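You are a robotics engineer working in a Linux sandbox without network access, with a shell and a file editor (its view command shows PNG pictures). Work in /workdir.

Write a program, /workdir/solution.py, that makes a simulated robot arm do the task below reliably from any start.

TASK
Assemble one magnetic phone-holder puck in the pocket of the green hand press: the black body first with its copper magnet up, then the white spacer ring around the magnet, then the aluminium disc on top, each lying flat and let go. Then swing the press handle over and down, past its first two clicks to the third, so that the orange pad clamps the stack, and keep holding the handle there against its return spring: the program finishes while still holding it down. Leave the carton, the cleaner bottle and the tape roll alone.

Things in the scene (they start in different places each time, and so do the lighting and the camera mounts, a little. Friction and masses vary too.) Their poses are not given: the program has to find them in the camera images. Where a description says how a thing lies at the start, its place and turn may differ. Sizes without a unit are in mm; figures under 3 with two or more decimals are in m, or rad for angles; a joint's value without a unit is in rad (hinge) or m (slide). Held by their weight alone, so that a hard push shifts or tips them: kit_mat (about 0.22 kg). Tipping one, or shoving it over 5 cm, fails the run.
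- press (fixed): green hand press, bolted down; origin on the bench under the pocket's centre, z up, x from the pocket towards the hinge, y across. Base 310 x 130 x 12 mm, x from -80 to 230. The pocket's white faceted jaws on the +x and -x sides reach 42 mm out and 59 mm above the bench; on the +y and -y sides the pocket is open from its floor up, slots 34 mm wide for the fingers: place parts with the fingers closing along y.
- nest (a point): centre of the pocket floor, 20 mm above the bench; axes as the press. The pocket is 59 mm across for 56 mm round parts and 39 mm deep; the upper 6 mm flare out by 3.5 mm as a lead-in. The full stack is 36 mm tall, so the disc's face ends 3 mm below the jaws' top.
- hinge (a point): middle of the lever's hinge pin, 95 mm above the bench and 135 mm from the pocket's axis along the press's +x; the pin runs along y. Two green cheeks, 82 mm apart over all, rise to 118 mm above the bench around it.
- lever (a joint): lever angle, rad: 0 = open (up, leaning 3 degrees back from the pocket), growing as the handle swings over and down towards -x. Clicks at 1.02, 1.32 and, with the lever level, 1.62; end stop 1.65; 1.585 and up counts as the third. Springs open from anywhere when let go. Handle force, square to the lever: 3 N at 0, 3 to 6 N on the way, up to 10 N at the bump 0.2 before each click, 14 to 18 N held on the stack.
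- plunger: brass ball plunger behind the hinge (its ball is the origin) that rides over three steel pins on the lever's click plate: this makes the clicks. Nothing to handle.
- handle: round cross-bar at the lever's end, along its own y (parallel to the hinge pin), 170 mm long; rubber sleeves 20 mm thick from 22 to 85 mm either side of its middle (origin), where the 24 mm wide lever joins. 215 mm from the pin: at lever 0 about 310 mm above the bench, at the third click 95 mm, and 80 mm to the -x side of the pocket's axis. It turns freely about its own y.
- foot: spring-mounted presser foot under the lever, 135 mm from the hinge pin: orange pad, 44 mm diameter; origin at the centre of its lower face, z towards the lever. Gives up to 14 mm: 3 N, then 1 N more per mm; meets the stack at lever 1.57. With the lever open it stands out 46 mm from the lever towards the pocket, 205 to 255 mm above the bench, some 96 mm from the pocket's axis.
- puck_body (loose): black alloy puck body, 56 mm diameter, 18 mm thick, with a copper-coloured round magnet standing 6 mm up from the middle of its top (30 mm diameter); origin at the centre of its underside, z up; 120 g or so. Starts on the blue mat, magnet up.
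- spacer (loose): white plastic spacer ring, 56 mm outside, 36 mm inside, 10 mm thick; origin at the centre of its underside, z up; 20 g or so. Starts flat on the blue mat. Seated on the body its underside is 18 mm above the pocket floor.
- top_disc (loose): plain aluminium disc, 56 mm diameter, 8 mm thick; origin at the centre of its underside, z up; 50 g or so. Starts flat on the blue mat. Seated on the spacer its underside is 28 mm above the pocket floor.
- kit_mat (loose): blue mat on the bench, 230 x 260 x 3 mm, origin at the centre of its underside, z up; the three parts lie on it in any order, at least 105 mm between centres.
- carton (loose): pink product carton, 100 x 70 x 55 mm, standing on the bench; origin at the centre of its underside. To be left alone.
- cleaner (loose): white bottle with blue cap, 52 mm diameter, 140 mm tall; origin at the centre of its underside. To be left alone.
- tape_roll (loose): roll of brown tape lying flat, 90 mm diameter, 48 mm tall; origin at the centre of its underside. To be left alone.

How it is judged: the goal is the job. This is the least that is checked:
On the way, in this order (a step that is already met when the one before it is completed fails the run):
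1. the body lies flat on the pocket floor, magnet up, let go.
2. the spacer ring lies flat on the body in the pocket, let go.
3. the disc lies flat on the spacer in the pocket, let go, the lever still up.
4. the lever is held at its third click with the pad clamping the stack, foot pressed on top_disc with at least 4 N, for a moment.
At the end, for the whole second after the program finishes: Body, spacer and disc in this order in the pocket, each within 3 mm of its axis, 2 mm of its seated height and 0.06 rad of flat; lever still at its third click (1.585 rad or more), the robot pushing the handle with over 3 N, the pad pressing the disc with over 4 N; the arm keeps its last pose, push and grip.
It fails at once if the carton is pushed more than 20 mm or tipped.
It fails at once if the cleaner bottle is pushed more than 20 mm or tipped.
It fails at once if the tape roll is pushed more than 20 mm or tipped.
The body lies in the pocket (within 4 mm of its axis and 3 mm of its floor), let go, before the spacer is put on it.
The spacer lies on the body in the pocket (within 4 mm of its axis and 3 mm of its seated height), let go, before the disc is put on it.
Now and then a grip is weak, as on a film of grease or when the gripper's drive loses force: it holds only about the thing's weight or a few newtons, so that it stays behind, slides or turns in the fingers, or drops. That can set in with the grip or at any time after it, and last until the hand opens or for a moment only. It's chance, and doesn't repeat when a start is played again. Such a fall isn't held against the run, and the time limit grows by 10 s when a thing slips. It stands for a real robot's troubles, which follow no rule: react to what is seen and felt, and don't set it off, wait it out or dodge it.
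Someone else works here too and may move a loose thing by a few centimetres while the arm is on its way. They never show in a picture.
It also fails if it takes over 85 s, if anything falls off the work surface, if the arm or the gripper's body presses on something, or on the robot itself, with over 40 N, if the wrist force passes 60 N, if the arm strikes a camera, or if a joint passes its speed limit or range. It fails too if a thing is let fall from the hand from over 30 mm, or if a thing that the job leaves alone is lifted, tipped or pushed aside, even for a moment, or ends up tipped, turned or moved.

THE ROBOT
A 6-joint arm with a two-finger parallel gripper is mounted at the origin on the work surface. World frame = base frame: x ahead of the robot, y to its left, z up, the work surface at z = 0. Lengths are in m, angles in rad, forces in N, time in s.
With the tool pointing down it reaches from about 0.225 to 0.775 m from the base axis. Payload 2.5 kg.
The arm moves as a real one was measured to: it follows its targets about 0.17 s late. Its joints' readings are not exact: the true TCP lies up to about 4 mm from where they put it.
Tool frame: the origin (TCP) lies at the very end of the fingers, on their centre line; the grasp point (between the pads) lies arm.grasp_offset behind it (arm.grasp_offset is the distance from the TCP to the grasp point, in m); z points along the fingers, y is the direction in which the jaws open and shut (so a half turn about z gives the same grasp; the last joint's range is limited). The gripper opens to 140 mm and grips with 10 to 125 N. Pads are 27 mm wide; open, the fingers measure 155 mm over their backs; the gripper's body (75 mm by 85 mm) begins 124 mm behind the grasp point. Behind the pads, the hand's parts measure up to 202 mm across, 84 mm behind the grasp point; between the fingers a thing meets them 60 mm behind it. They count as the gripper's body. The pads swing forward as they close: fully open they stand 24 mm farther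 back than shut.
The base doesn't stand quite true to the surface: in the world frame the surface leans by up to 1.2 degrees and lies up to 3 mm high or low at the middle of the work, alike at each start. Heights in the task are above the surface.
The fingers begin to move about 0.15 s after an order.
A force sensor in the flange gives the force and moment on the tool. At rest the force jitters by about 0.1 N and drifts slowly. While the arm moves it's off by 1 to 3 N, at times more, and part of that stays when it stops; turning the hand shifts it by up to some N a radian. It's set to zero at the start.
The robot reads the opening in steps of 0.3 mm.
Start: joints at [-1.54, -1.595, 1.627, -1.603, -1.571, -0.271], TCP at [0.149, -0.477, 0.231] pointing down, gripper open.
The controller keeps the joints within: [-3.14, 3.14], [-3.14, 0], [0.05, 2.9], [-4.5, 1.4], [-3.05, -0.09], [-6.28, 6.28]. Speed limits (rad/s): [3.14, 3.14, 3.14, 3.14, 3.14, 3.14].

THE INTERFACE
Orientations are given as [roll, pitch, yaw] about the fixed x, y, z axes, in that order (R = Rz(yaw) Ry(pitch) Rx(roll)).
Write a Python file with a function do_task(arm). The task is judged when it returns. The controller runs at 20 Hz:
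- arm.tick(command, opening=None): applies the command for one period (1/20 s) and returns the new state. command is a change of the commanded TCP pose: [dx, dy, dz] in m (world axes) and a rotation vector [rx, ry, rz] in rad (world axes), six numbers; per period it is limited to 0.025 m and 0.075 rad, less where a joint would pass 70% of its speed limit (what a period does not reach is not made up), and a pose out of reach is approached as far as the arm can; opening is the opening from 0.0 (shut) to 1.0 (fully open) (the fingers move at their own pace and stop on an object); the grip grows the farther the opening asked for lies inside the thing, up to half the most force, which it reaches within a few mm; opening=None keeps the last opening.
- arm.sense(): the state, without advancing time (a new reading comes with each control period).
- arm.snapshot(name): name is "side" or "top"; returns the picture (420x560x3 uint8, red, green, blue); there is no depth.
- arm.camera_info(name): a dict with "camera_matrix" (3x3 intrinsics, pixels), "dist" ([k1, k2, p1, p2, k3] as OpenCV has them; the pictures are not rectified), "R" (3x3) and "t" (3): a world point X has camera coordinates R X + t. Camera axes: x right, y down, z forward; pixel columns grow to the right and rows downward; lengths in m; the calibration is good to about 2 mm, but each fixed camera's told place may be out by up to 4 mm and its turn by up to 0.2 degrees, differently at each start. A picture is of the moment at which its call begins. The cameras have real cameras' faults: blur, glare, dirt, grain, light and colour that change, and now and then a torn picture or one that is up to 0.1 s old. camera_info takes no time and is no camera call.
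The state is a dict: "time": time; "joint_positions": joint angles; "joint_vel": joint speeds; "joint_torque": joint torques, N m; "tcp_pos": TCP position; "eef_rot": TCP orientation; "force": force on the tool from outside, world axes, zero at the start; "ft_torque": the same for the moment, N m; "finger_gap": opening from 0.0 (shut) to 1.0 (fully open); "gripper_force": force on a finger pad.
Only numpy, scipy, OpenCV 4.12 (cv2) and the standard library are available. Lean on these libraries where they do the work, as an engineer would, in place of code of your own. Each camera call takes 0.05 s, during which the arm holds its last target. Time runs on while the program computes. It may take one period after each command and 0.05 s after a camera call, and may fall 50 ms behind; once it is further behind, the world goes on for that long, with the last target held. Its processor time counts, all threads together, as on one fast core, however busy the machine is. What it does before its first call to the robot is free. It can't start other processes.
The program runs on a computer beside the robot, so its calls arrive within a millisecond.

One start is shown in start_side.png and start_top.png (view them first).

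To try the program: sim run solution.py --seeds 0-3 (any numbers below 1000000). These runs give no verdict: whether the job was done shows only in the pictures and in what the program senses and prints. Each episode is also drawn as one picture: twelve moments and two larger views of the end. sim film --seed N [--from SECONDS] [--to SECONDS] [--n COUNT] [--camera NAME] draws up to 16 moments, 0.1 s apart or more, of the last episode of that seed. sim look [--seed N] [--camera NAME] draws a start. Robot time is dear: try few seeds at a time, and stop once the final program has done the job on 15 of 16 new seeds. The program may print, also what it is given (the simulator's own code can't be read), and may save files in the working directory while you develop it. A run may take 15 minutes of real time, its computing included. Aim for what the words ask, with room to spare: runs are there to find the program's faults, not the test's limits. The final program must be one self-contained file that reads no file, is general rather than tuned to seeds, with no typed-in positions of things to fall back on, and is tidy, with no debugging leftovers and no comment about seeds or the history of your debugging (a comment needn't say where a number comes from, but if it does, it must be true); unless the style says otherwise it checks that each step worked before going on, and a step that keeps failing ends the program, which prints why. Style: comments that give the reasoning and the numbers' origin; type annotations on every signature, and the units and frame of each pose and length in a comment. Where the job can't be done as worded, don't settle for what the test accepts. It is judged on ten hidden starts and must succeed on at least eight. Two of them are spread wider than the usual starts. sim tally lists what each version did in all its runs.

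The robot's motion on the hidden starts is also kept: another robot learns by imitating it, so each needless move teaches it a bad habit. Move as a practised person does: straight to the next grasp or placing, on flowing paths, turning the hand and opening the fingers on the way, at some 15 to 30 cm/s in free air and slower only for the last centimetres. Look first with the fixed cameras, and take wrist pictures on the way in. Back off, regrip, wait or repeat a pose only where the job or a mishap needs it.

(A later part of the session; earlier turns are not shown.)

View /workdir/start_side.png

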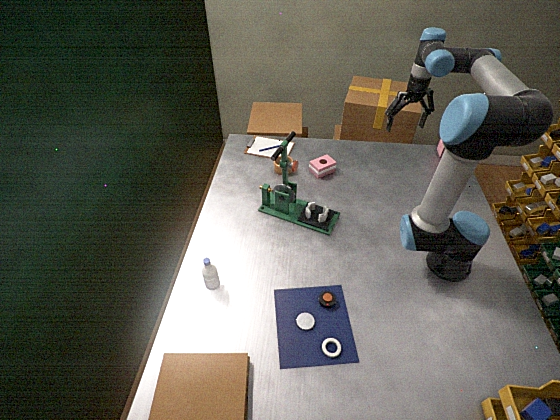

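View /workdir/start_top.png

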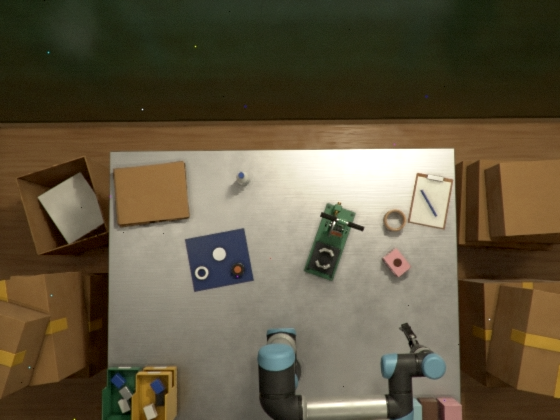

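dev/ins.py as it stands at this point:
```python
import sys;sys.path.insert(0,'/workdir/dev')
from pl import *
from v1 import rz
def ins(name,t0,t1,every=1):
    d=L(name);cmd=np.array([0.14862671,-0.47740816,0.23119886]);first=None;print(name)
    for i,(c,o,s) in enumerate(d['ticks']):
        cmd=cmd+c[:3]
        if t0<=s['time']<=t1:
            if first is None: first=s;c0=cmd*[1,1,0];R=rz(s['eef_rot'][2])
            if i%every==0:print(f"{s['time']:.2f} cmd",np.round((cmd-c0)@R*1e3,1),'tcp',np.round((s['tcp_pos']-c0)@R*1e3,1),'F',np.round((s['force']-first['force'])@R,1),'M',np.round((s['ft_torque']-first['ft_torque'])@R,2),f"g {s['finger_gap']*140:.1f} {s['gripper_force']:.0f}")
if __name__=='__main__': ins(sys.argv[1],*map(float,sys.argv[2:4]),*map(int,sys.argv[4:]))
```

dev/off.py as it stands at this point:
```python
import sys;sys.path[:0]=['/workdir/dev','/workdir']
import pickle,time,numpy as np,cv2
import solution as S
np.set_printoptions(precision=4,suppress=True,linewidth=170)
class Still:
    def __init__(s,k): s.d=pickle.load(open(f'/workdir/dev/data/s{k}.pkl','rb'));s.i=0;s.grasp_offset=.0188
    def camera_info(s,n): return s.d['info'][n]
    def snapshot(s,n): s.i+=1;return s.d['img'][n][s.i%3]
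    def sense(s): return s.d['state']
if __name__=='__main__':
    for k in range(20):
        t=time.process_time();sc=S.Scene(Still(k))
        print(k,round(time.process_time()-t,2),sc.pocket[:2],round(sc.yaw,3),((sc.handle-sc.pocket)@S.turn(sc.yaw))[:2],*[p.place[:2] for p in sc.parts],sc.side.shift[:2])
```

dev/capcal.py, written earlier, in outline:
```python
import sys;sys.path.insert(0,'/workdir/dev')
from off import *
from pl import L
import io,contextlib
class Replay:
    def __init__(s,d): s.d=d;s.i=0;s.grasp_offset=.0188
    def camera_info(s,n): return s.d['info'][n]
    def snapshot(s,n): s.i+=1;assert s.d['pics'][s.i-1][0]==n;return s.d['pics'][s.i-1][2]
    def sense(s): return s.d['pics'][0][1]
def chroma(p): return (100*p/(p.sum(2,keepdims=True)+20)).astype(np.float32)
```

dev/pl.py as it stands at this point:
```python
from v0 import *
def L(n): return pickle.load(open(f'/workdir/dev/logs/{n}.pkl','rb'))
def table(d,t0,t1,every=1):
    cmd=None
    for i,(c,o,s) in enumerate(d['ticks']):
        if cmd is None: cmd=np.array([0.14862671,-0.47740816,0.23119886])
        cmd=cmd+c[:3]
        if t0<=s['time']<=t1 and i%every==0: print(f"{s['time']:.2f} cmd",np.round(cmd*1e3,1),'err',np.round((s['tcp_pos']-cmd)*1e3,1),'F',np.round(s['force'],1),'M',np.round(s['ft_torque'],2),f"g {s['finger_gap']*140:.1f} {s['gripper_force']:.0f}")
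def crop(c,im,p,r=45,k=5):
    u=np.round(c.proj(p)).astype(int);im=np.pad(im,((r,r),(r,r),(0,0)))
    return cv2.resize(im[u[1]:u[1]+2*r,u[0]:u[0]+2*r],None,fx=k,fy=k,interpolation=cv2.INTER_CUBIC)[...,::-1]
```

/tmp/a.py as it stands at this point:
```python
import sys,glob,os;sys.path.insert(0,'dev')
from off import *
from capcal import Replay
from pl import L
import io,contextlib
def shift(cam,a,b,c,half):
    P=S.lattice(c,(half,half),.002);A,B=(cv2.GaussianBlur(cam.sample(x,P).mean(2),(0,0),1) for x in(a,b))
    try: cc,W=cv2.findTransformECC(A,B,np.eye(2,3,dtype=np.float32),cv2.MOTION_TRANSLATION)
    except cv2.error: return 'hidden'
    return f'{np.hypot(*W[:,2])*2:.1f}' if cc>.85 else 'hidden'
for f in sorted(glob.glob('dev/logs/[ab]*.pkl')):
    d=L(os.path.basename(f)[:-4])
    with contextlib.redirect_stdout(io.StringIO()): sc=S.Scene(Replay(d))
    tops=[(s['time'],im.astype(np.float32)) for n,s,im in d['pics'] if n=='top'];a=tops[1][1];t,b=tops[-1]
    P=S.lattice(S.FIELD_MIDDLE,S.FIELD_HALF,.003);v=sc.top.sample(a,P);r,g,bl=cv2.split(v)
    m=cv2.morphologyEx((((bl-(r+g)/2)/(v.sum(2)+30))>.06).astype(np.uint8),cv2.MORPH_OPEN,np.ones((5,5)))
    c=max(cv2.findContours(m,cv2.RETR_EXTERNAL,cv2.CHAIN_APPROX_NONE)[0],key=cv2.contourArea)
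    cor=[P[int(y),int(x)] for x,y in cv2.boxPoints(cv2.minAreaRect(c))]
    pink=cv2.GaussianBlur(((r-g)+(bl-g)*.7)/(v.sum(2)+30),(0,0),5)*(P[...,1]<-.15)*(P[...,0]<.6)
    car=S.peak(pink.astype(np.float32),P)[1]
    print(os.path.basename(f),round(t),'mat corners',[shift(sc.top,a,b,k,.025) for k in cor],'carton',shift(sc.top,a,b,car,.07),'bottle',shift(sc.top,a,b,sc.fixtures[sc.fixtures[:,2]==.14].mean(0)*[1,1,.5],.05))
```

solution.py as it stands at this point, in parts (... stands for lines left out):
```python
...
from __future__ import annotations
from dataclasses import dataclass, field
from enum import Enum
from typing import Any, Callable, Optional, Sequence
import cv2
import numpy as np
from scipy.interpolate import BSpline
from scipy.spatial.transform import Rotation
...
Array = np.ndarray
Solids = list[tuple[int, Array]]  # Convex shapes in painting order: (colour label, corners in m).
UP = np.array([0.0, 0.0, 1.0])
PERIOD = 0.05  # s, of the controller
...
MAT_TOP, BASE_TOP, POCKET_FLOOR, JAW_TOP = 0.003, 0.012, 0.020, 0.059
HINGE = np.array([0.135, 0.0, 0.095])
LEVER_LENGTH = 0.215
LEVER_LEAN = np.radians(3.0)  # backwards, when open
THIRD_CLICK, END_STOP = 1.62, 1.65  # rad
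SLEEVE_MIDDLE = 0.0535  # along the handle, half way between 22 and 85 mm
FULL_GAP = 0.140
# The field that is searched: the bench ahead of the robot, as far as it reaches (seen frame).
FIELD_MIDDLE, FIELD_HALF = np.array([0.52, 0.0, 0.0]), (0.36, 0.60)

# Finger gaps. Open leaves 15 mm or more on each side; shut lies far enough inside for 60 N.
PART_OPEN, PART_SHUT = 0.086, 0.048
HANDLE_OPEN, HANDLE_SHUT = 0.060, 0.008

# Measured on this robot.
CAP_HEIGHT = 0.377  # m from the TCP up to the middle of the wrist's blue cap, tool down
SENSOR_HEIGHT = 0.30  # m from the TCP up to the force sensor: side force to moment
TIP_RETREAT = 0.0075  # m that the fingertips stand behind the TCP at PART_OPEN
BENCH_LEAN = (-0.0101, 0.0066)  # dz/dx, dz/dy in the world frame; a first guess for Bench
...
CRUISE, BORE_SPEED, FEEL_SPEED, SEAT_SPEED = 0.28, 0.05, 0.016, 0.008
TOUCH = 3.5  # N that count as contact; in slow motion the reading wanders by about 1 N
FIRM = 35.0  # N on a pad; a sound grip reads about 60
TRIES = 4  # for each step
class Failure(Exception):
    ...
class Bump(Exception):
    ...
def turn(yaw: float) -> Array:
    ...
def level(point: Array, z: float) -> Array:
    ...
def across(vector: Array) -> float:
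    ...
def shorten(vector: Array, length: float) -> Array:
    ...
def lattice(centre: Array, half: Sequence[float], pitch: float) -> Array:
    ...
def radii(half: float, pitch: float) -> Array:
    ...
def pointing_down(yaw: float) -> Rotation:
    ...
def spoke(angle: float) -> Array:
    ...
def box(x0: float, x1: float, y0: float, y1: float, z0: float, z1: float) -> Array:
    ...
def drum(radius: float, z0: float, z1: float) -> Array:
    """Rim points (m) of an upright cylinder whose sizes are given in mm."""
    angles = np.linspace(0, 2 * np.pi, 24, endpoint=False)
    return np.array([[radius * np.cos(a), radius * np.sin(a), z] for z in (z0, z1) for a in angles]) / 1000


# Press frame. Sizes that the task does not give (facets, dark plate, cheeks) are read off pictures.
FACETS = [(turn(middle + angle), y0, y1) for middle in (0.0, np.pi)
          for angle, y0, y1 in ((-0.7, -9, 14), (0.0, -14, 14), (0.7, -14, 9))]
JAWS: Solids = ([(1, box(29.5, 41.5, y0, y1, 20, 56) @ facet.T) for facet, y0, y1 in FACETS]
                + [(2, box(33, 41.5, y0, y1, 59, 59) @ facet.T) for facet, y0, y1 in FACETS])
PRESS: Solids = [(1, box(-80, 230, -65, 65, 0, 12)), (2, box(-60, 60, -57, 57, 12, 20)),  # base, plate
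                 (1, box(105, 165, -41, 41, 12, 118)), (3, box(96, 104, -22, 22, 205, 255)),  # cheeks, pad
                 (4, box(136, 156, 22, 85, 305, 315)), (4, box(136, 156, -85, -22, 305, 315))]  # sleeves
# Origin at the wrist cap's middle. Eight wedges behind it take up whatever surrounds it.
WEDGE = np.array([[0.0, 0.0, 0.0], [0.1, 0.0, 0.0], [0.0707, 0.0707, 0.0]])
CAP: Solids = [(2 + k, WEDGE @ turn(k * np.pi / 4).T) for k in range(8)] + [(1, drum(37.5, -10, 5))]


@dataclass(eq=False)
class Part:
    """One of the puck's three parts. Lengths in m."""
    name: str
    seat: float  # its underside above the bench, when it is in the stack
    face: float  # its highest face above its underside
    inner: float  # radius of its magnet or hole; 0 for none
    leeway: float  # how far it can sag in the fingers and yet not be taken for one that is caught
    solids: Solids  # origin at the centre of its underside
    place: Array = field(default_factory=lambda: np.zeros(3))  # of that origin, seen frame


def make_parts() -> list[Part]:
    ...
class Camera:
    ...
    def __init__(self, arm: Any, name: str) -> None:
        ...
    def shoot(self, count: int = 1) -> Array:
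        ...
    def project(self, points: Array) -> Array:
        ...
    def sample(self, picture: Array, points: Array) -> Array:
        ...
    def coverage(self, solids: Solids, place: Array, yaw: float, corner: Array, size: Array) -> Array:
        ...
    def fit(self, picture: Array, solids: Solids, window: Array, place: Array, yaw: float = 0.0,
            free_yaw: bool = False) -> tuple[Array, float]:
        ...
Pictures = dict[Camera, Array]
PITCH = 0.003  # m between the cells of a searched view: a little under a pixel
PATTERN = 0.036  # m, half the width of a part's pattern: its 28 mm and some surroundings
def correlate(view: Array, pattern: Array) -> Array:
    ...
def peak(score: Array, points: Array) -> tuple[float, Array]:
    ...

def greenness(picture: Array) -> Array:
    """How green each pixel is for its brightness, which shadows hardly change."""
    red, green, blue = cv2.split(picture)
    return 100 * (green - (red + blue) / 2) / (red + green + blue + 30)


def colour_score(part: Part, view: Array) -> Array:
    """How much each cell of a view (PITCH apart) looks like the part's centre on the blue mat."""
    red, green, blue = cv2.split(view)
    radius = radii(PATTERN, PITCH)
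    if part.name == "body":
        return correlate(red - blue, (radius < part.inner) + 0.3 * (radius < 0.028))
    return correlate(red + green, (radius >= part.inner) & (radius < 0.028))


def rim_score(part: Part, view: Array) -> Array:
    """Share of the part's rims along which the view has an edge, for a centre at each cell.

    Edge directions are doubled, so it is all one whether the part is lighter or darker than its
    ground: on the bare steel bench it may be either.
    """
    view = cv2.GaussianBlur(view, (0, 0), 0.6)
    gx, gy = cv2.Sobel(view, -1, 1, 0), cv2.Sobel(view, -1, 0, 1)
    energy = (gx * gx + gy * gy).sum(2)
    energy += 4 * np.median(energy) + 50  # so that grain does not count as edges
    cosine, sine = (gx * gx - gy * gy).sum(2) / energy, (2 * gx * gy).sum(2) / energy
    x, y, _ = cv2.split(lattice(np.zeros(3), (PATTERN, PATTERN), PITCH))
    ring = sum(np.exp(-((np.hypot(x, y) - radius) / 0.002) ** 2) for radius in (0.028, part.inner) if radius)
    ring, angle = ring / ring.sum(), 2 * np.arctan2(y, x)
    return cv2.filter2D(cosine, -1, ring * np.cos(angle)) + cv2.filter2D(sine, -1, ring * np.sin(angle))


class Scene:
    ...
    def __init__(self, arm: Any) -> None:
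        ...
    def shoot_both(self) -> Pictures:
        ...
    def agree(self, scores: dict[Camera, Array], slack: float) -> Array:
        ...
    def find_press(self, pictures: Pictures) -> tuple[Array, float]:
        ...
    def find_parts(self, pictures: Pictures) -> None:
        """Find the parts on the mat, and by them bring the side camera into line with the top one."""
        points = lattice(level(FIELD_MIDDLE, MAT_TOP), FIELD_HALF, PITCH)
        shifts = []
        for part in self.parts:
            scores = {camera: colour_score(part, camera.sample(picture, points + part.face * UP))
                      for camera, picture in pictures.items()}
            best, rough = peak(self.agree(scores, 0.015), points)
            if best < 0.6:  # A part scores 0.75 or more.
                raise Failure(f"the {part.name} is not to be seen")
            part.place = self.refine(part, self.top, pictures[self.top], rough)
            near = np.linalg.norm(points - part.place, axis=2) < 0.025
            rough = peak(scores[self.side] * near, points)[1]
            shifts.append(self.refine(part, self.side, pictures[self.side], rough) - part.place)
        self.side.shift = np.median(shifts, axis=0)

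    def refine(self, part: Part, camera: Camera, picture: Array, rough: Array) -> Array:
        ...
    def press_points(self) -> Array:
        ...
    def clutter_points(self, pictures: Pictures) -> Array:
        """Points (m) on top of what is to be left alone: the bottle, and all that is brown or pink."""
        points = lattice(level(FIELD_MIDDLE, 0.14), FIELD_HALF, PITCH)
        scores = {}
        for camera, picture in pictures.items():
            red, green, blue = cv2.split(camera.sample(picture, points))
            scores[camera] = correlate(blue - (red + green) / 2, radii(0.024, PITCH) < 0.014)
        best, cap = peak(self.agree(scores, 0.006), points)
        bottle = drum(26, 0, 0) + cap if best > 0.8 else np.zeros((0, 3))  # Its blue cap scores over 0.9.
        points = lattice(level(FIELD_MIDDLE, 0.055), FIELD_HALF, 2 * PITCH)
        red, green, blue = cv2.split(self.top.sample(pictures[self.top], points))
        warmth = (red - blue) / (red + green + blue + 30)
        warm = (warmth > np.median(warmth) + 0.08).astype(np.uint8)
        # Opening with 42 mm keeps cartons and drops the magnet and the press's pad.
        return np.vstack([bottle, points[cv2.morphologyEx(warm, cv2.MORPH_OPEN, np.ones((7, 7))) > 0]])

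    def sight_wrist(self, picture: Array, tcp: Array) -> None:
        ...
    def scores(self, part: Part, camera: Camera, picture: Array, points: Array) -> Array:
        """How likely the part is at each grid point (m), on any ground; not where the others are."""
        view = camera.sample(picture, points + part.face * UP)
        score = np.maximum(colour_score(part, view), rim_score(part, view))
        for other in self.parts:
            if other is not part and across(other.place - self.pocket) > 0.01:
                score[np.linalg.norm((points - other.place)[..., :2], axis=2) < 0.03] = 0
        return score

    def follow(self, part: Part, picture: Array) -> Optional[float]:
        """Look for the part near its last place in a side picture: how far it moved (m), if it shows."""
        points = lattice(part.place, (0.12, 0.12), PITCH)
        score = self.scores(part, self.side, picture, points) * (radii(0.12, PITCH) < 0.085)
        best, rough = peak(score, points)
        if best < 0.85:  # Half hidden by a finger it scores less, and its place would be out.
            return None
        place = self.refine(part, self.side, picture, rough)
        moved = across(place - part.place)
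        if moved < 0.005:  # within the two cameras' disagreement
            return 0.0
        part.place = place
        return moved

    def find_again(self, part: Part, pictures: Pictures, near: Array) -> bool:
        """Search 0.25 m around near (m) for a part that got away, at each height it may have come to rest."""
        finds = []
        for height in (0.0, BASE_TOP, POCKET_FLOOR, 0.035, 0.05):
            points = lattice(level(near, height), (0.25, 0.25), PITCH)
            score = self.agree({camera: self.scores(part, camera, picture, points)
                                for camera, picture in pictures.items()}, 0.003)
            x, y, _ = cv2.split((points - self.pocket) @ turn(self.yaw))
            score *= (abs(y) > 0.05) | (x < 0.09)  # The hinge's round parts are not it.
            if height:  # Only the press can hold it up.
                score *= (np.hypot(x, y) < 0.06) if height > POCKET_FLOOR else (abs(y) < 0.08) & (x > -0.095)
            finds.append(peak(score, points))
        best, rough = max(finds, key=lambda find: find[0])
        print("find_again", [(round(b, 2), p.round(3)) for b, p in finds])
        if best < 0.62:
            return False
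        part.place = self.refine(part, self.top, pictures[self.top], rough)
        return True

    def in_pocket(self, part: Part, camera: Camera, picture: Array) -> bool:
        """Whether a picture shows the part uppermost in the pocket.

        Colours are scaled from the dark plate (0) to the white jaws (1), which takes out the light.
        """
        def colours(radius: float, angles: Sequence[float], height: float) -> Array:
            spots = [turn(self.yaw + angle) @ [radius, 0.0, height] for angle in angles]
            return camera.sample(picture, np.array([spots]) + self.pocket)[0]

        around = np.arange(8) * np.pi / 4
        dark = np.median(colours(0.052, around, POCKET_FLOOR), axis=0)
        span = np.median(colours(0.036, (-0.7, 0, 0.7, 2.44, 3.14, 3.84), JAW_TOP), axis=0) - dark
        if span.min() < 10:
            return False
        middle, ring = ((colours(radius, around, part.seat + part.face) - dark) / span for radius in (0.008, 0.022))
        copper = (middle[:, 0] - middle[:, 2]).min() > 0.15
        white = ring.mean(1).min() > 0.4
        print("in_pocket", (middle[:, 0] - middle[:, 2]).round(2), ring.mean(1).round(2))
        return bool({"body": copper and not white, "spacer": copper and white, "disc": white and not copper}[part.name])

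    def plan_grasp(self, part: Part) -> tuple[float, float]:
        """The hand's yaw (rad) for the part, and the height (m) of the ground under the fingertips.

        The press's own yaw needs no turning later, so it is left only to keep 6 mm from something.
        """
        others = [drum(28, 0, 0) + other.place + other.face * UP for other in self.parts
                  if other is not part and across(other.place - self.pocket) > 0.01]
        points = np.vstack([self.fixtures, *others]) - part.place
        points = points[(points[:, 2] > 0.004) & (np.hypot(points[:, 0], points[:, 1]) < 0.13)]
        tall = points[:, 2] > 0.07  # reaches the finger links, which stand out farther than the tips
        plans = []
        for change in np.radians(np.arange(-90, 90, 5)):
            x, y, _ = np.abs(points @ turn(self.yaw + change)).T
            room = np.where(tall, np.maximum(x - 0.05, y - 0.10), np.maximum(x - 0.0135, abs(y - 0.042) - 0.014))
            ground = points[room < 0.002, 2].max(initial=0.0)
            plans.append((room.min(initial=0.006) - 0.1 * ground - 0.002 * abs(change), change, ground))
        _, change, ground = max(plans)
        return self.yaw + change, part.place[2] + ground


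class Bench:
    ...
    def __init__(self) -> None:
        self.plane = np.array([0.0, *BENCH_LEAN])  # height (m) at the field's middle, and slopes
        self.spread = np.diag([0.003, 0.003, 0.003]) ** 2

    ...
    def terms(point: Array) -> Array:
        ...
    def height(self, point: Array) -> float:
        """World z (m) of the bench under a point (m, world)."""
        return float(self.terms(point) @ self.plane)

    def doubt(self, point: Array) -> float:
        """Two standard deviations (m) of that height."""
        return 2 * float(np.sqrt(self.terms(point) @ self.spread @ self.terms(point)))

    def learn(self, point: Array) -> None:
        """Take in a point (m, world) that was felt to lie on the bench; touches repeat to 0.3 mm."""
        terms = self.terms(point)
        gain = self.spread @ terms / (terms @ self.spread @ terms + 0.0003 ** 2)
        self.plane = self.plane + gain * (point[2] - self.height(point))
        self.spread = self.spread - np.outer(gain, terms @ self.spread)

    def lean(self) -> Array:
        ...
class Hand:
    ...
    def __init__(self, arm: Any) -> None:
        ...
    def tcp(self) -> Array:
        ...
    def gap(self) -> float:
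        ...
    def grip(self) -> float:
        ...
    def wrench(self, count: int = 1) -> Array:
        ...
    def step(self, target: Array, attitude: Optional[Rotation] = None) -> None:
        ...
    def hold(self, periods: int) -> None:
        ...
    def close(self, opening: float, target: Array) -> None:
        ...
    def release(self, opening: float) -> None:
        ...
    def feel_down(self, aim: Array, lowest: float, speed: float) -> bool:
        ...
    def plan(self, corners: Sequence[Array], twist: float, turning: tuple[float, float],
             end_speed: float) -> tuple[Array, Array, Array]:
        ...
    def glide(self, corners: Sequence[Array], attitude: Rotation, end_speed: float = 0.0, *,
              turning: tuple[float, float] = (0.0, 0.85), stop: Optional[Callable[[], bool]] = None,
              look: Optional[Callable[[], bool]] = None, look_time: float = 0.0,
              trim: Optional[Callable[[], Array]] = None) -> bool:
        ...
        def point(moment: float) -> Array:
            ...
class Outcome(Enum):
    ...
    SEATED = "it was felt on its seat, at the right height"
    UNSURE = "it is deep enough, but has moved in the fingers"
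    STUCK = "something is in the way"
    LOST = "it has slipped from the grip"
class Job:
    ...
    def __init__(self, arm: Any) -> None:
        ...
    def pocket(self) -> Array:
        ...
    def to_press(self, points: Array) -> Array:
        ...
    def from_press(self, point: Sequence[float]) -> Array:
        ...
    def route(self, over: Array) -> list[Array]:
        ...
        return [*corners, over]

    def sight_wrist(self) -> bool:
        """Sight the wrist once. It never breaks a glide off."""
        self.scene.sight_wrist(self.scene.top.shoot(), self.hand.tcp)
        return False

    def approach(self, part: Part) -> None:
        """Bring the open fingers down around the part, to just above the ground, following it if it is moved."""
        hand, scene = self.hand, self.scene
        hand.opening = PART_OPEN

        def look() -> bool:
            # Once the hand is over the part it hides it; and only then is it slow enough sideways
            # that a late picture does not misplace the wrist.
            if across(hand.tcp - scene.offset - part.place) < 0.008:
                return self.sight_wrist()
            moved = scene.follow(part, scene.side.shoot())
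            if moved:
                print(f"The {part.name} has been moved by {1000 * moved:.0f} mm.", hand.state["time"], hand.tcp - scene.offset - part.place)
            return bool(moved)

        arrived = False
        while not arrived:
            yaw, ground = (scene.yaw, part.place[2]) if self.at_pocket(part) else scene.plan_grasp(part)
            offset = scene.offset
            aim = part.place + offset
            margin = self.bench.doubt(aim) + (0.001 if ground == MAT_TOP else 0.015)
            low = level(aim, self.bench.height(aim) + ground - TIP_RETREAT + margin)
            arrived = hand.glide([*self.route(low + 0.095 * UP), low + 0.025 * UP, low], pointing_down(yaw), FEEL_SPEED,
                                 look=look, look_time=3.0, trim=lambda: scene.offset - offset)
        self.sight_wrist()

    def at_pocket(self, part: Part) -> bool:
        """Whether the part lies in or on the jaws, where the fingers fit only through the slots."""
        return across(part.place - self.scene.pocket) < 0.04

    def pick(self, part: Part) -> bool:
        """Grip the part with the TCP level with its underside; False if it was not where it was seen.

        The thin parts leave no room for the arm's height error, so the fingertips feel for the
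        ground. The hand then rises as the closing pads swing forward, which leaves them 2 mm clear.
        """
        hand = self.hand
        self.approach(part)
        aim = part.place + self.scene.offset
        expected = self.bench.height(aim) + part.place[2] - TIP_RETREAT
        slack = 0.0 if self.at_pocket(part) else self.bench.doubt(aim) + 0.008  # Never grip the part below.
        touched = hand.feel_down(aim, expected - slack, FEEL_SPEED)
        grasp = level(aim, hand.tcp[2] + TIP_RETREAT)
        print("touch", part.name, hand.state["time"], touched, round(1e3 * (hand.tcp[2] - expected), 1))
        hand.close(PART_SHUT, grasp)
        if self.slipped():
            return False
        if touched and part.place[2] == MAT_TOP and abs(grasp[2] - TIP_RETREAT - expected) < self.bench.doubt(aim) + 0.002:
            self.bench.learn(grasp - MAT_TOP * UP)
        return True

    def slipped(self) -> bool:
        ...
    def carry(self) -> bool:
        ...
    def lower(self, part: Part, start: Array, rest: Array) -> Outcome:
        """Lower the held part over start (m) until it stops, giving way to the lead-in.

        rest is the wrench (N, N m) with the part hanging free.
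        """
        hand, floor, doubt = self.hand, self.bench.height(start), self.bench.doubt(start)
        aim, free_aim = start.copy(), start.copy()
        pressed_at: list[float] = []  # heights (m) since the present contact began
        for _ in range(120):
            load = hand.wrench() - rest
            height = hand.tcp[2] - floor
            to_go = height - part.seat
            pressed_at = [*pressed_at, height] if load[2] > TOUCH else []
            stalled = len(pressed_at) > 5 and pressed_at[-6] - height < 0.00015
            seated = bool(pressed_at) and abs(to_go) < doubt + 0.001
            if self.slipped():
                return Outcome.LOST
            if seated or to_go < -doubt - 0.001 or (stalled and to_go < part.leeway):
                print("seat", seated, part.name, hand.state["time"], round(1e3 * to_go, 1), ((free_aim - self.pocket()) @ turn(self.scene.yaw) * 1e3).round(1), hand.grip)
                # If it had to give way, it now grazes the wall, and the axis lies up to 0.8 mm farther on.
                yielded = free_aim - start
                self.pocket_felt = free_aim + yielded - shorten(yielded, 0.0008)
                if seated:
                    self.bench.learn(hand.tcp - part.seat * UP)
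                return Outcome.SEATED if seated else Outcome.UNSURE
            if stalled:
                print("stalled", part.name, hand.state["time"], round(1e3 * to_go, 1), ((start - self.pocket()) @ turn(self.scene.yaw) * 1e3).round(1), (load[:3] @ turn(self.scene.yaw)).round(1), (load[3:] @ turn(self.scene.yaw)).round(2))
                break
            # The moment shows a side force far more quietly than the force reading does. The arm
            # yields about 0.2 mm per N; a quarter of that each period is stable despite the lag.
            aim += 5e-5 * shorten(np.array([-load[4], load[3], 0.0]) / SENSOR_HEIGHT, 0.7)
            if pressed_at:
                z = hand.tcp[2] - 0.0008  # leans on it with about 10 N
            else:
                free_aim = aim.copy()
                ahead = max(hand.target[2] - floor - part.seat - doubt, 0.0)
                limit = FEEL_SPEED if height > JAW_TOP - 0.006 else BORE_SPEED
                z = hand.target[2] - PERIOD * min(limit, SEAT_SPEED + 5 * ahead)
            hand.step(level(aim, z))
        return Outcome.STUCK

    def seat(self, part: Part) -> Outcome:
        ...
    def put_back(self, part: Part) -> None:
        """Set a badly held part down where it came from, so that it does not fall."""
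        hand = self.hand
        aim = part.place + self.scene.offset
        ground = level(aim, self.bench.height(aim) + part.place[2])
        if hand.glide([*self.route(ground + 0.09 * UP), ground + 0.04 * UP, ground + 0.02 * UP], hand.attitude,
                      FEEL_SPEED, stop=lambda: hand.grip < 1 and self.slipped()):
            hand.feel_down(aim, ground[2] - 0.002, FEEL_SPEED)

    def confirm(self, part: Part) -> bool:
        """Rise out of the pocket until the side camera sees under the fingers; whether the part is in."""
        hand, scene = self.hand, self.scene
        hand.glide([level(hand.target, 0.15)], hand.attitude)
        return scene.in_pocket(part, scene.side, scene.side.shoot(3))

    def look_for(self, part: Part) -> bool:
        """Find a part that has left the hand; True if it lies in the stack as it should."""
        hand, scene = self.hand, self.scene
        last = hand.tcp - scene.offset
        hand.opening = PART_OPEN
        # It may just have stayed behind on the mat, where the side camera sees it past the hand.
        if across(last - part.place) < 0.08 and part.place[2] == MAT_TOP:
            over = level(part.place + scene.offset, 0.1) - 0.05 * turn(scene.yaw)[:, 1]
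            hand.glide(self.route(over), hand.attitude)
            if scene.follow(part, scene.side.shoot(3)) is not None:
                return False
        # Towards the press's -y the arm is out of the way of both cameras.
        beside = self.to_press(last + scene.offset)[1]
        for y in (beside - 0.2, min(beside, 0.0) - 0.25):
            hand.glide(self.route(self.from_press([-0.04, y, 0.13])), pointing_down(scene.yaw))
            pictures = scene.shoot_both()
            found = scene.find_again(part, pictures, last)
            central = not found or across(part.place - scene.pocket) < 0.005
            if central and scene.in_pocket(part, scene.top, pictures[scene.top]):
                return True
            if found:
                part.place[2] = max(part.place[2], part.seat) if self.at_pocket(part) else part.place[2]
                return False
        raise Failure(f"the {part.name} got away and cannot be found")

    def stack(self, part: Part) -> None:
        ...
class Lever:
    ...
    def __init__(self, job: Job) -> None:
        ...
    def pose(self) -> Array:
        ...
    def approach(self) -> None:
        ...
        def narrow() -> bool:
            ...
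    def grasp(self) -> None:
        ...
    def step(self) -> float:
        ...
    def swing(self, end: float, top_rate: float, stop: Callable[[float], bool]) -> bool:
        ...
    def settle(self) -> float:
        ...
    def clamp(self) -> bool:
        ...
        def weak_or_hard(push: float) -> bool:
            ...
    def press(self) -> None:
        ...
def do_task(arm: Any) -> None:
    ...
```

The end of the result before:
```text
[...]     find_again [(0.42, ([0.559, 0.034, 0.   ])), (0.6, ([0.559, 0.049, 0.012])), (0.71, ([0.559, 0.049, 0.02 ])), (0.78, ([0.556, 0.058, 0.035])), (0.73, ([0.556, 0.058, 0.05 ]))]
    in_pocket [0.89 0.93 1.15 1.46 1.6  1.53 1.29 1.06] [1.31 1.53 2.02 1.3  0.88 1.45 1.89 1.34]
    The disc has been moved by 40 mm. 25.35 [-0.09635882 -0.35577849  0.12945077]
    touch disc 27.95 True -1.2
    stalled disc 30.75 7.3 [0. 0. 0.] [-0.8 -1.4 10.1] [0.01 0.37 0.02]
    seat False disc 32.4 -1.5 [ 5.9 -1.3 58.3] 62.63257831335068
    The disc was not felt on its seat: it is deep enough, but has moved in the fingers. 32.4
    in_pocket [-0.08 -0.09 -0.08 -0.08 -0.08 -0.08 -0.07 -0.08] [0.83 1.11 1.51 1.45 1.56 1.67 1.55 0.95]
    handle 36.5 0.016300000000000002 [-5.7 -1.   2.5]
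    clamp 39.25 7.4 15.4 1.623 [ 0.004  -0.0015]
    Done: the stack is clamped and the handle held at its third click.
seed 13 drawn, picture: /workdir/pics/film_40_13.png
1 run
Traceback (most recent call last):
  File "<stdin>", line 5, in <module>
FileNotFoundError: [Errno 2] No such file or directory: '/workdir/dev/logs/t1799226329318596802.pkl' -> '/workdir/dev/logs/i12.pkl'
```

```bash
cd /workdir; ls dev/logs | tr '\n' ' '; sim film --seed 12 --from 6.4 --to 9.65 --n 12 --camera side; python3 dev/ins.py i13 11.3 12.3 2; python3 dev/ins.py i13 21.8 22.5 2
```

View /workdir/pics/film_39_12.png

```text
a0.pkl a1.pkl a3.pkl a4.pkl a5.pkl a6.pkl a7.pkl a8.pkl b11.pkl b13.pkl b14.pkl b16.pkl b3.pkl b9.pkl ex2.pkl i10.pkl i13.pkl picture: /workdir/pics/part_0_12.png
i13
11.30 cmd [ 0.   0.  40.6] tcp [-0.  -0.  47.7] F [0. 0. 0.] M [0. 0. 0.] g 51.8 64
11.40 cmd [ 0.   0.  35.6] tcp [-0.1 -0.  43.1] F [ 0.4 -0.6 -0.8] M [-0.01  0.    0.  ] g 51.8 64
11.50 cmd [ 0.   0.  30.6] tcp [-0.1 -0.1 38.3] F [-0.9 -1.  -1.6] M [-0.13  0.12  0.01] g 51.8 64
11.60 cmd [ 0.   0.  26.3] tcp [-0.1 -0.1 33.3] F [-0.5 -1.2 -1. ] M [-0.18  0.16  0.01] g 51.8 64
11.70 cmd [-0.  -0.  23.9] tcp [-0.1 -0.1 28.8] F [ 0.2 -1.7 -1.3] M [-0.08  0.07  0.02] g 51.8 64
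11.80 cmd [-0.  -0.  22.5] tcp [-0.2 -0.1 25.5] F [-0.3 -1.3 -1.1] M [-0.06  0.06  0.02] g 51.8 64
11.90 cmd [-0.  -0.  21.6] tcp [-0.2 -0.1 23.5] F [ 0.4 -1.1 -1.1] M [-0.1   0.09  0.01] g 51.8 64
12.00 cmd [-0.1 -0.1 22.9] tcp [-0.  -0.1 22.9] F [-9.3 -4.2 21.9] M [-1.66  3.29  0.02] g 51.8 66
12.10 cmd [-0.1 -0.1 22.9] tcp [-0.1 -0.1 23. ] F [-4.2 -2.7  9.6] M [-0.96  1.61  0.04] g 51.8 65
12.20 cmd [-0.1 -0.1 23.8] tcp [-0.1 -0.1 22.8] F [ 0.4 -0.7  0.4] M [ 0.   -0.01  0.01] g 74.3 0
i13
21.85 cmd [ 0.1 -0.1 41.2] tcp [ 0.1 -0.1 44.4] F [ 0.2  0.1 -0.5] M [0.08 0.07 0.01] g 51.8 62
21.95 cmd [ 0.1 -0.1 40.4] tcp [ 0.1 -0.1 42.4] F [-0.9  0.6 -0.1] M [0.23 0.24 0.01] g 51.8 62
22.05 cmd [ 0.2 -0.1 39.6] tcp [ 0.1 -0.2 41.1] F [-0.6  1.5 -0.3] M [0.34 0.35 0.01] g 51.8 62
22.15 cmd [ 0.2 -0.1 38.8] tcp [ 0.2 -0.2 40.1] F [-0.1  0.9 -0.4] M [0.39 0.41 0.01] g 51.8 62
22.25 cmd [ 0.2 -0.1 38. ] tcp [ 0.2 -0.2 39.2] F [-0.9  1.5 -0.3] M [0.41 0.43 0.  ] g 51.8 62
22.35 cmd [ 0.2 -0.2 38.8] tcp [ 0.2 -0.2 38.4] F [-1.5  1.1  0.8] M [0.38 0.47 0.  ] g 51.8 62
22.45 cmd [ 0.2 -0.2 38.8] tcp [ 0.2 -0.2 38.5] F [-1.1  1.5 -0.1] M [0.43 0.45 0.  ] g 51.8 62
```

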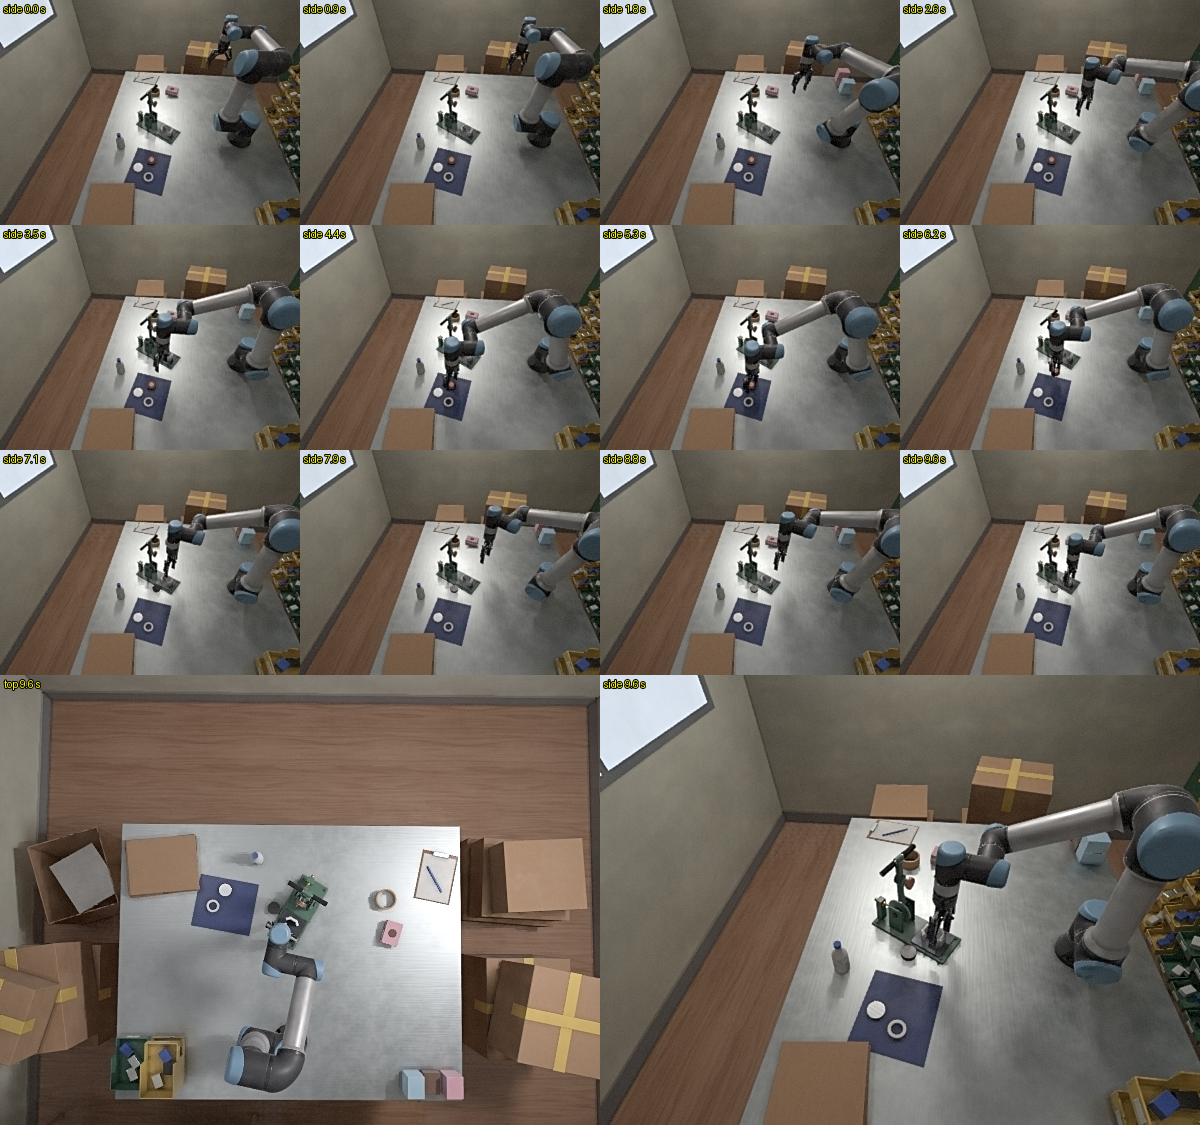

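```bash
cd /workdir; python3 -c "
import cv2
a=cv2.imread('pics/part_0_12.png');print(a.shape)
f=cv2.imread('pics/film_39_12.png')
cv2.imwrite('/tmp/a.png',cv2.hconcat([cv2.resize(f[860:980,220:340],None,fx=6,fy=6,interpolation=cv2.INTER_CUBIC),cv2.resize(f[880:1000,860:980],None,fx=6,fy=6,interpolation=cv2.INTER_CUBIC)]))"
```

View /tmp/a.png

```text
(675, 1200, 3)
```

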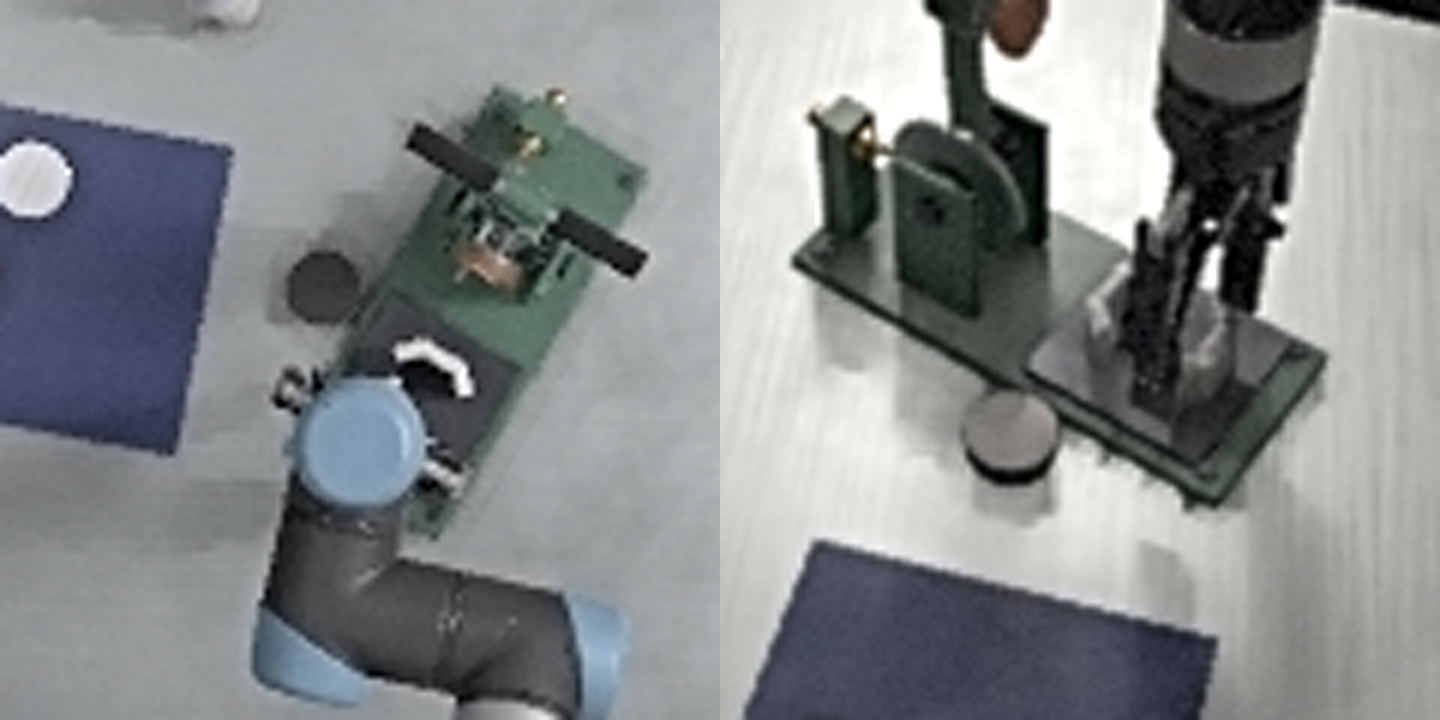

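```bash
cd /workdir; cat > dev/ed.py <<'E'
class Ed:
    def __init__(s): s.s=open('/workdir/solution.py').read()
    def rep(s,a,b):
        assert s.s.count(a)==1,(s.s.count(a),a)
        s.s=s.s.replace(a,b)
    def between(s,a,b,new):
        assert s.s.count(a)==1,(s.s.count(a),a)
        i=s.s.index(a);j=s.s.index(b,i);s.s=s.s[:i]+new+s.s[j:]
    def save(s): open('/workdir/solution.py','w').write(s.s)
E
python3 - <<'E'
import sys;sys.path.insert(0,'dev')
from ed import Ed
e=Ed()
e.between('def colour_score','def rim_score','''def colour_score(part: Part, view: Array) -> Array:
    """How much the colours of a view (cells PITCH apart) look like the part centred on each cell."""
    red, green, blue = cv2.split(view)
    if part.name != "body":  # light on the dark mat
        radius = radii(PATTERN, PITCH)
        return correlate(red + green, (radius >= part.inner) & (radius < 0.028))
    # Copper within black. A correlation is blind to strength, so the middle must also be truly redder.
    radius = radii(0.024, PITCH)
    middle, collar = radius < 0.012, (radius > 0.018) & (radius < 0.026)
    contrast = cv2.filter2D(warmth(view), -1, middle / middle.sum() - collar / collar.sum())
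    return correlate(red - blue, radius < part.inner) * np.clip(contrast / 0.06, 0, 1)


''')
e.rep('def colour_score(','''def warmth(picture: Array) -> Array:
    """How much redder than blue each pixel is for its brightness."""
    red, green, blue = cv2.split(picture)
    return (red - blue) / (red + green + blue + 30)


def colour_score(''')
e.between('        red, green, blue = cv2.split(self.top.sample(pictures[self.top], points))','        # Opening with','''        tint = warmth(self.top.sample(pictures[self.top], points))
        warm = (tint > np.median(tint) + 0.08).astype(np.uint8)
''')
e.rep('''        score = np.maximum(colour_score(part, view), rim_score(part, view))
''','''        score = colour_score(part, view)
        if part.name != "body":  # Its magnet shows on any ground, and its rims are much like the spacer's.
            score = np.maximum(score, rim_score(part, view))
''')
e.rep('''seen frame


def make_parts''','''seen frame
    home: Array = field(default_factory=lambda: np.zeros(3))  # its last place on the mat, seen frame


def make_parts''')
e.rep("            part.place = self.refine(part, self.top, pictures[self.top], rough)\n            near","            part.place = part.home = self.refine(part, self.top, pictures[self.top], rough)\n            near")
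e.rep("        part.place = place\n        return moved","        part.place = place\n        part.home = place if place[2] == MAT_TOP else part.home\n        return moved")
e.between("        copper = (middle","        print(\"in_pocket\"","""        copper = np.median(middle[:, 0] - middle[:, 2]) > 0.25  # Copper gives over 0.5, the disc under 0.1.
        white = np.sort(ring.mean(1))[2 if camera is self.side else 0] > 0.4  # From the side a jaw hides some.
""")
e.rep("self.spread = np.diag([0.003, 0.003, 0.003]) ** 2","self.spread = np.diag([0.003, 0.002, 0.002]) ** 2")
e.between("    def learn(","        self.plane = self.plane +",'''    def learn(self, point: Array, error: float) -> None:
        """Take in a point (m, world) that was felt to lie on the bench, give or take error (m)."""
        terms = self.terms(point)
        gain = self.spread @ terms / (terms @ self.spread @ terms + error ** 2)
''')
e.rep("self.bench.learn(grasp - MAT_TOP * UP)","self.bench.learn(grasp - MAT_TOP * UP, 0.0003)")
e.rep("self.bench.learn(hand.tcp - part.seat * UP)","self.bench.learn(hand.tcp - part.seat * UP, 0.001)  # The part may sit a little askew.")
e.rep("seated = bool(pressed_at) and abs(to_go) < doubt + 0.001","seated = bool(pressed_at) and abs(to_go) < doubt + 0.001 and hand.grip > FIRM")
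e.rep("to_go < -doubt - 0.001 or","to_go < -doubt - 0.0015 or")
e.between("            moved = scene.follow(part, scene.side.shoot())","        self.sight_wrist()\n\n    def at_pocket",'''            picture = scene.side.shoot()
            # A neighbour that has moved may now lie under a finger, so all loose parts are followed.
            moved = [loose.name for loose in scene.parts[scene.parts.index(part):] if scene.follow(loose, picture)]
            if moved:
                print(f"Moved since the last look: {', '.join(moved)}.", hand.state["time"], hand.tcp - scene.offset - part.place, part.place)
            return bool(moved)

        arrived = False
        while not arrived:
            offset = scene.offset
            aim, yaw, ground = scene.plan_grasp(part)
            margin = self.bench.doubt(aim) + (0.001 if ground == MAT_TOP else 0.015)
            low = level(aim + offset, self.bench.height(aim) + ground - TIP_RETREAT + margin)
            over = level(low, max(low[2] + 0.04, 0.095))
            arrived = hand.glide([*self.route(over), low + 0.025 * UP, low], pointing_down(yaw), FEEL_SPEED,
                                 look=look, look_time=3.0, trim=lambda: scene.offset - offset)
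''')
e.between("        self.sight_wrist()\n\n    def at_pocket","    def pick(","        self.sight_wrist()\n        return aim + scene.offset\n\n")
e.between("    def approach(self, part","        hand, scene = self.hand, self.scene\n        hand.opening = PART_OPEN\n\n        def look",'''    def approach(self, part: Part) -> Array:
        """Bring the open fingers down around the part, following it if it is moved.

        Ends just above the ground, still sinking, and returns the point (m) to go on down over.
        """
''')
e.rep("        self.approach(part)\n        aim = part.place + self.scene.offset\n","        aim = self.approach(part)\n")
e.s=e.s.replace("self.at_pocket(part)","self.scene.at_pocket(part)")
e.between("    def plan_grasp(","        others = [",'''    def at_pocket(self, part: Part) -> bool:
        """Whether the part lies in or on the jaws, where the fingers fit only through the slots."""
        return across(part.place - self.pocket) < 0.04

    def plan_grasp(self, part: Part) -> tuple[Array, float, float]:
        """Where (m) and at what yaw (rad) to grip the part, and the highest ground (m) the tips may meet.

        The press's own yaw needs no turning later, so it is left only to keep 6 mm from something.
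        """
        if self.at_pocket(part):
            along = turn(self.yaw)[:, 0]
            return part.place - along * ((part.place - self.pocket) @ along), self.yaw, JAW_TOP
''')
e.rep("            ground = points[room < 0.002, 2].max(initial=0.0)","            ground = points[room < 0.003, 2].max(initial=0.0)")
e.rep("        return self.yaw + change, part.place[2] + ground","""        if ground > JAW_TOP:
            raise Failure(f"there is no room for the hand around the {part.name}")
        return part.place, self.yaw + change, part.place[2] + ground""")
e.between('        """Set a badly held','        ground = level(aim','''        """Set a badly held part down on the mat, to be gripped afresh."""
        hand, part.place = self.hand, part.home
        aim = part.place + self.scene.offset
''')
e.rep('raise Failure(f"the {part.name} got away and cannot be found")','raise Failure(f"the {part.name} got away and is not to be seen lying the right way up")')
e.save()
E
cat > /tmp/a.py <<'E'
import sys;sys.path.insert(0,'dev')
from off import *
from capcal import Replay
from pl import L
for k in range(20):
    sc=S.Scene(Still(k));row=''
    P=S.lattice(S.level(S.FIELD_MIDDLE,.003),S.FIELD_HALF,.003);pics={c:c.shoot() for c in(sc.top,sc.side)}
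    for p in sc.parts:
        d=np.linalg.norm(P-p.place,axis=2)
        s=sc.scores(p,sc.side,pics[sc.side],P);i=sc.agree({c:S.colour_score(p,c.sample(pics[c],P+p.face*S.UP)) for c in pics},.015)
        a=sc.agree({c:sc.scores(p,c,pics[c],P) for c in pics},.003)
        row+=f' | {p.name[:2]} side {s[d<.008].max():.2f}/{s[(d>.02)&(d<.13)].max():.2f} init {i[d<.008].max():.2f}/{i[d>.02].max():.2f} again {a[d>.03].max():.2f}'
    print(k,row)
for n in ('b14','b16','b3'):
    d=L(n);T={round(s['time'],3):s['tcp_pos'] for c,o,s in d['ticks']};T.update({round(s['time'],3):s['tcp_pos'] for _,s,_ in d['pics']});t=np.array(sorted(T));p=np.array([T[x] for x in t])
    g=np.arange(0,t[-1],.2);q=np.array([np.interp(g,t,a) for a in p.T]).T;v=np.linalg.norm(np.diff(q,axis=0),axis=1)/.2
    print(n,' '.join(f'{x*100:.0f}' for x in v),'| share under 3 cm/s',(v<.03).mean().round(2))
E
python3 /tmp/a.py
```

```text
0  | bo side 0.91/0.32 init 0.92/0.62 again 0.52 | sp side 0.98/0.32 init 0.93/0.66 again 0.45 | di side 0.99/0.55 init 0.98/0.65 again 0.59
1  | bo side 0.93/0.53 init 0.92/0.63 again 0.58 | sp side 0.98/0.33 init 0.94/0.64 again 0.48 | di side 0.99/0.49 init 0.98/0.64 again 0.59
2  | bo side 0.91/0.53 init 0.92/0.64 again 0.55 | sp side 0.98/0.35 init 0.96/0.65 again 0.44 | di side 0.98/0.41 init 0.97/0.63 again 0.56
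3  | bo side 0.93/0.40 init 0.92/0.61 again 0.58 | sp side 0.98/0.33 init 0.94/0.66 again 0.45 | di side 0.98/0.41 init 0.97/0.64 again 0.59
4  | bo side 0.95/0.48 init 0.93/0.61 again 0.54 | sp side 0.94/0.30 init 0.85/0.66 again 0.41 | di side 0.97/0.39 init 0.98/0.64 again 0.62
5  | bo side 0.67/0.51 init 0.79/0.62 again 0.60 | sp side 0.95/0.33 init 0.91/0.64 again 0.48 | di side 0.96/0.41 init 0.97/0.63 again 0.68
6  | bo side 0.94/0.46 init 0.92/0.59 again 0.53 | sp side 0.98/0.36 init 0.92/0.65 again 0.39 | di side 0.99/0.45 init 0.98/0.64 again 0.60
7  | bo side 0.92/0.35 init 0.91/0.61 again 0.57 | sp side 0.99/0.39 init 0.96/0.64 again 0.43 | di side 0.99/0.39 init 0.97/0.63 again 0.58
8  | bo side 0.94/0.20 init 0.92/0.62 again 0.55 | sp side 0.99/0.28 init 0.94/0.65 again 0.44 | di side 0.99/0.45 init 0.97/0.65 again 0.57
9  | bo side 0.94/0.48 init 0.90/0.60 again 0.58 | sp side 0.99/0.30 init 0.95/0.66 again 0.44 | di side 0.99/0.52 init 0.98/0.65 again 0.60
10  | bo side 0.88/0.22 init 0.90/0.58 again 0.54 | sp side 0.98/0.33 init 0.94/0.66 again 0.44 | di side 0.98/0.45 init 0.98/0.64 again 0.60
11  | bo side 0.94/0.49 init 0.94/0.60 again 0.51 | sp side 0.93/0.27 init 0.90/0.65 again 0.42 | di side 0.98/0.37 init 0.97/0.66 again 0.57
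12  | bo side 0.97/0.49 init 0.95/0.64 again 0.55 | sp side 0.98/0.41 init 0.94/0.65 again 0.50 | di side 0.98/0.57 init 0.98/0.70 again 0.62
13  | bo side 0.94/0.53 init 0.94/0.61 again 0.55 | sp side 0.99/0.34 init 0.97/0.64 again 0.45 | di side 0.99/0.47 init 0.95/0.61 again 0.58
14  | bo side 0.93/0.56 init 0.92/0.58 again 0.51 | sp side 0.99/0.36 init 0.96/0.65 again 0.43 | di side 0.98/0.43 init 0.97/0.64 again 0.54
15  | bo side 0.95/0.50 init 0.94/0.60 again 0.57 | sp side 0.99/0.34 init 0.91/0.64 again 0.49 | di side 0.98/0.47 init 0.97/0.62 again 0.57
16  | bo side 0.86/0.16 init 0.89/0.61 again 0.54 | sp side 0.91/0.37 init 0.79/0.63 again 0.40 | di side 0.98/0.51 init 0.96/0.61 again 0.53
17  | bo side 0.93/0.53 init 0.93/0.63 again 0.61 | sp side 0.96/0.30 init 0.94/0.66 again 0.51 | di side 0.96/0.39 init 0.97/0.65 again 0.73
18  | bo side 0.93/0.46 init 0.92/0.63 again 0.56 | sp side 0.98/0.29 init 0.95/0.64 again 0.45 | di side 0.98/0.41 init 0.97/0.64 again 0.60
19  | bo side 0.90/0.32 init 0.91/0.64 again 0.59 | sp side 0.99/0.28 init 0.91/0.63 again 0.43 | di side 0.98/0.53 init 0.96/0.68 again 0.60
b14 0 0 1 6 18 27 28 28 28 28 28 28 28 28 28 27 21 12 12 13 6 2 2 1 3 1 9 21 27 28 28 28 27 21 12 7 6 2 2 2 2 4 5 4 2 1 0 2 12 14 17 26 28 28 28 28 28 25 16 14 14 6 2 0 3 2 12 23 27 28 28 28 28 27 20 11 7 6 2 2 2 3 3 1 0 2 11 11 17 26 28 28 28 28 28 27 21 13 15 10 3 0 3 2 12 23 27 28 28 28 28 28 25 17 8 8 4 2 2 1 0 1 1 0 0 4 15 26 26 20 17 17 18 22 21 12 14 12 4 0 2 11 18 19 19 19 19 19 18 14 9 4 1 | share under 3 cm/s 0.27
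b16 0 0 0 6 18 26 28 28 28 28 28 28 28 28 28 24 15 10 14 8 2 2 1 3 1 8 20 27 28 28 23 14 7 7 2 2 2 2 3 5 5 2 1 0 2 11 15 17 26 28 28 28 25 17 15 13 6 2 0 3 2 11 23 27 28 28 27 22 13 7 7 2 2 2 2 3 2 0 0 6 13 12 23 27 28 28 28 24 16 15 12 5 1 3 1 8 20 27 28 28 28 26 19 10 8 5 2 2 2 1 0 0 3 15 25 26 21 18 17 18 22 21 12 13 13 5 1 1 8 16 19 19 19 19 19 19 16 11 5 2 | share under 3 cm/s 0.27
b3 0 0 0 5 16 26 28 28 28 28 28 28 28 28 28 28 28 25 16 9 14 10 3 2 2 2 2 5 16 25 28 28 28 28 23 15 7 8 3 2 2 2 3 5 5 3 1 1 0 4 14 13 20 27 28 28 28 28 28 27 21 13 15 10 4 1 3 2 10 22 27 28 28 28 28 28 27 20 11 7 6 2 2 2 3 3 2 0 0 4 12 11 21 27 28 28 28 28 28 24 16 14 14 6 2 2 2 5 16 26 28 28 28 28 28 27 21 12 7 6 2 2 2 1 1 0 0 7 20 27 24 19 17 17 19 23 18 10 15 10 3 0 3 11 18 19 19 19 20 19 18 14 9 4 1 | share under 3 cm/s 0.25
```

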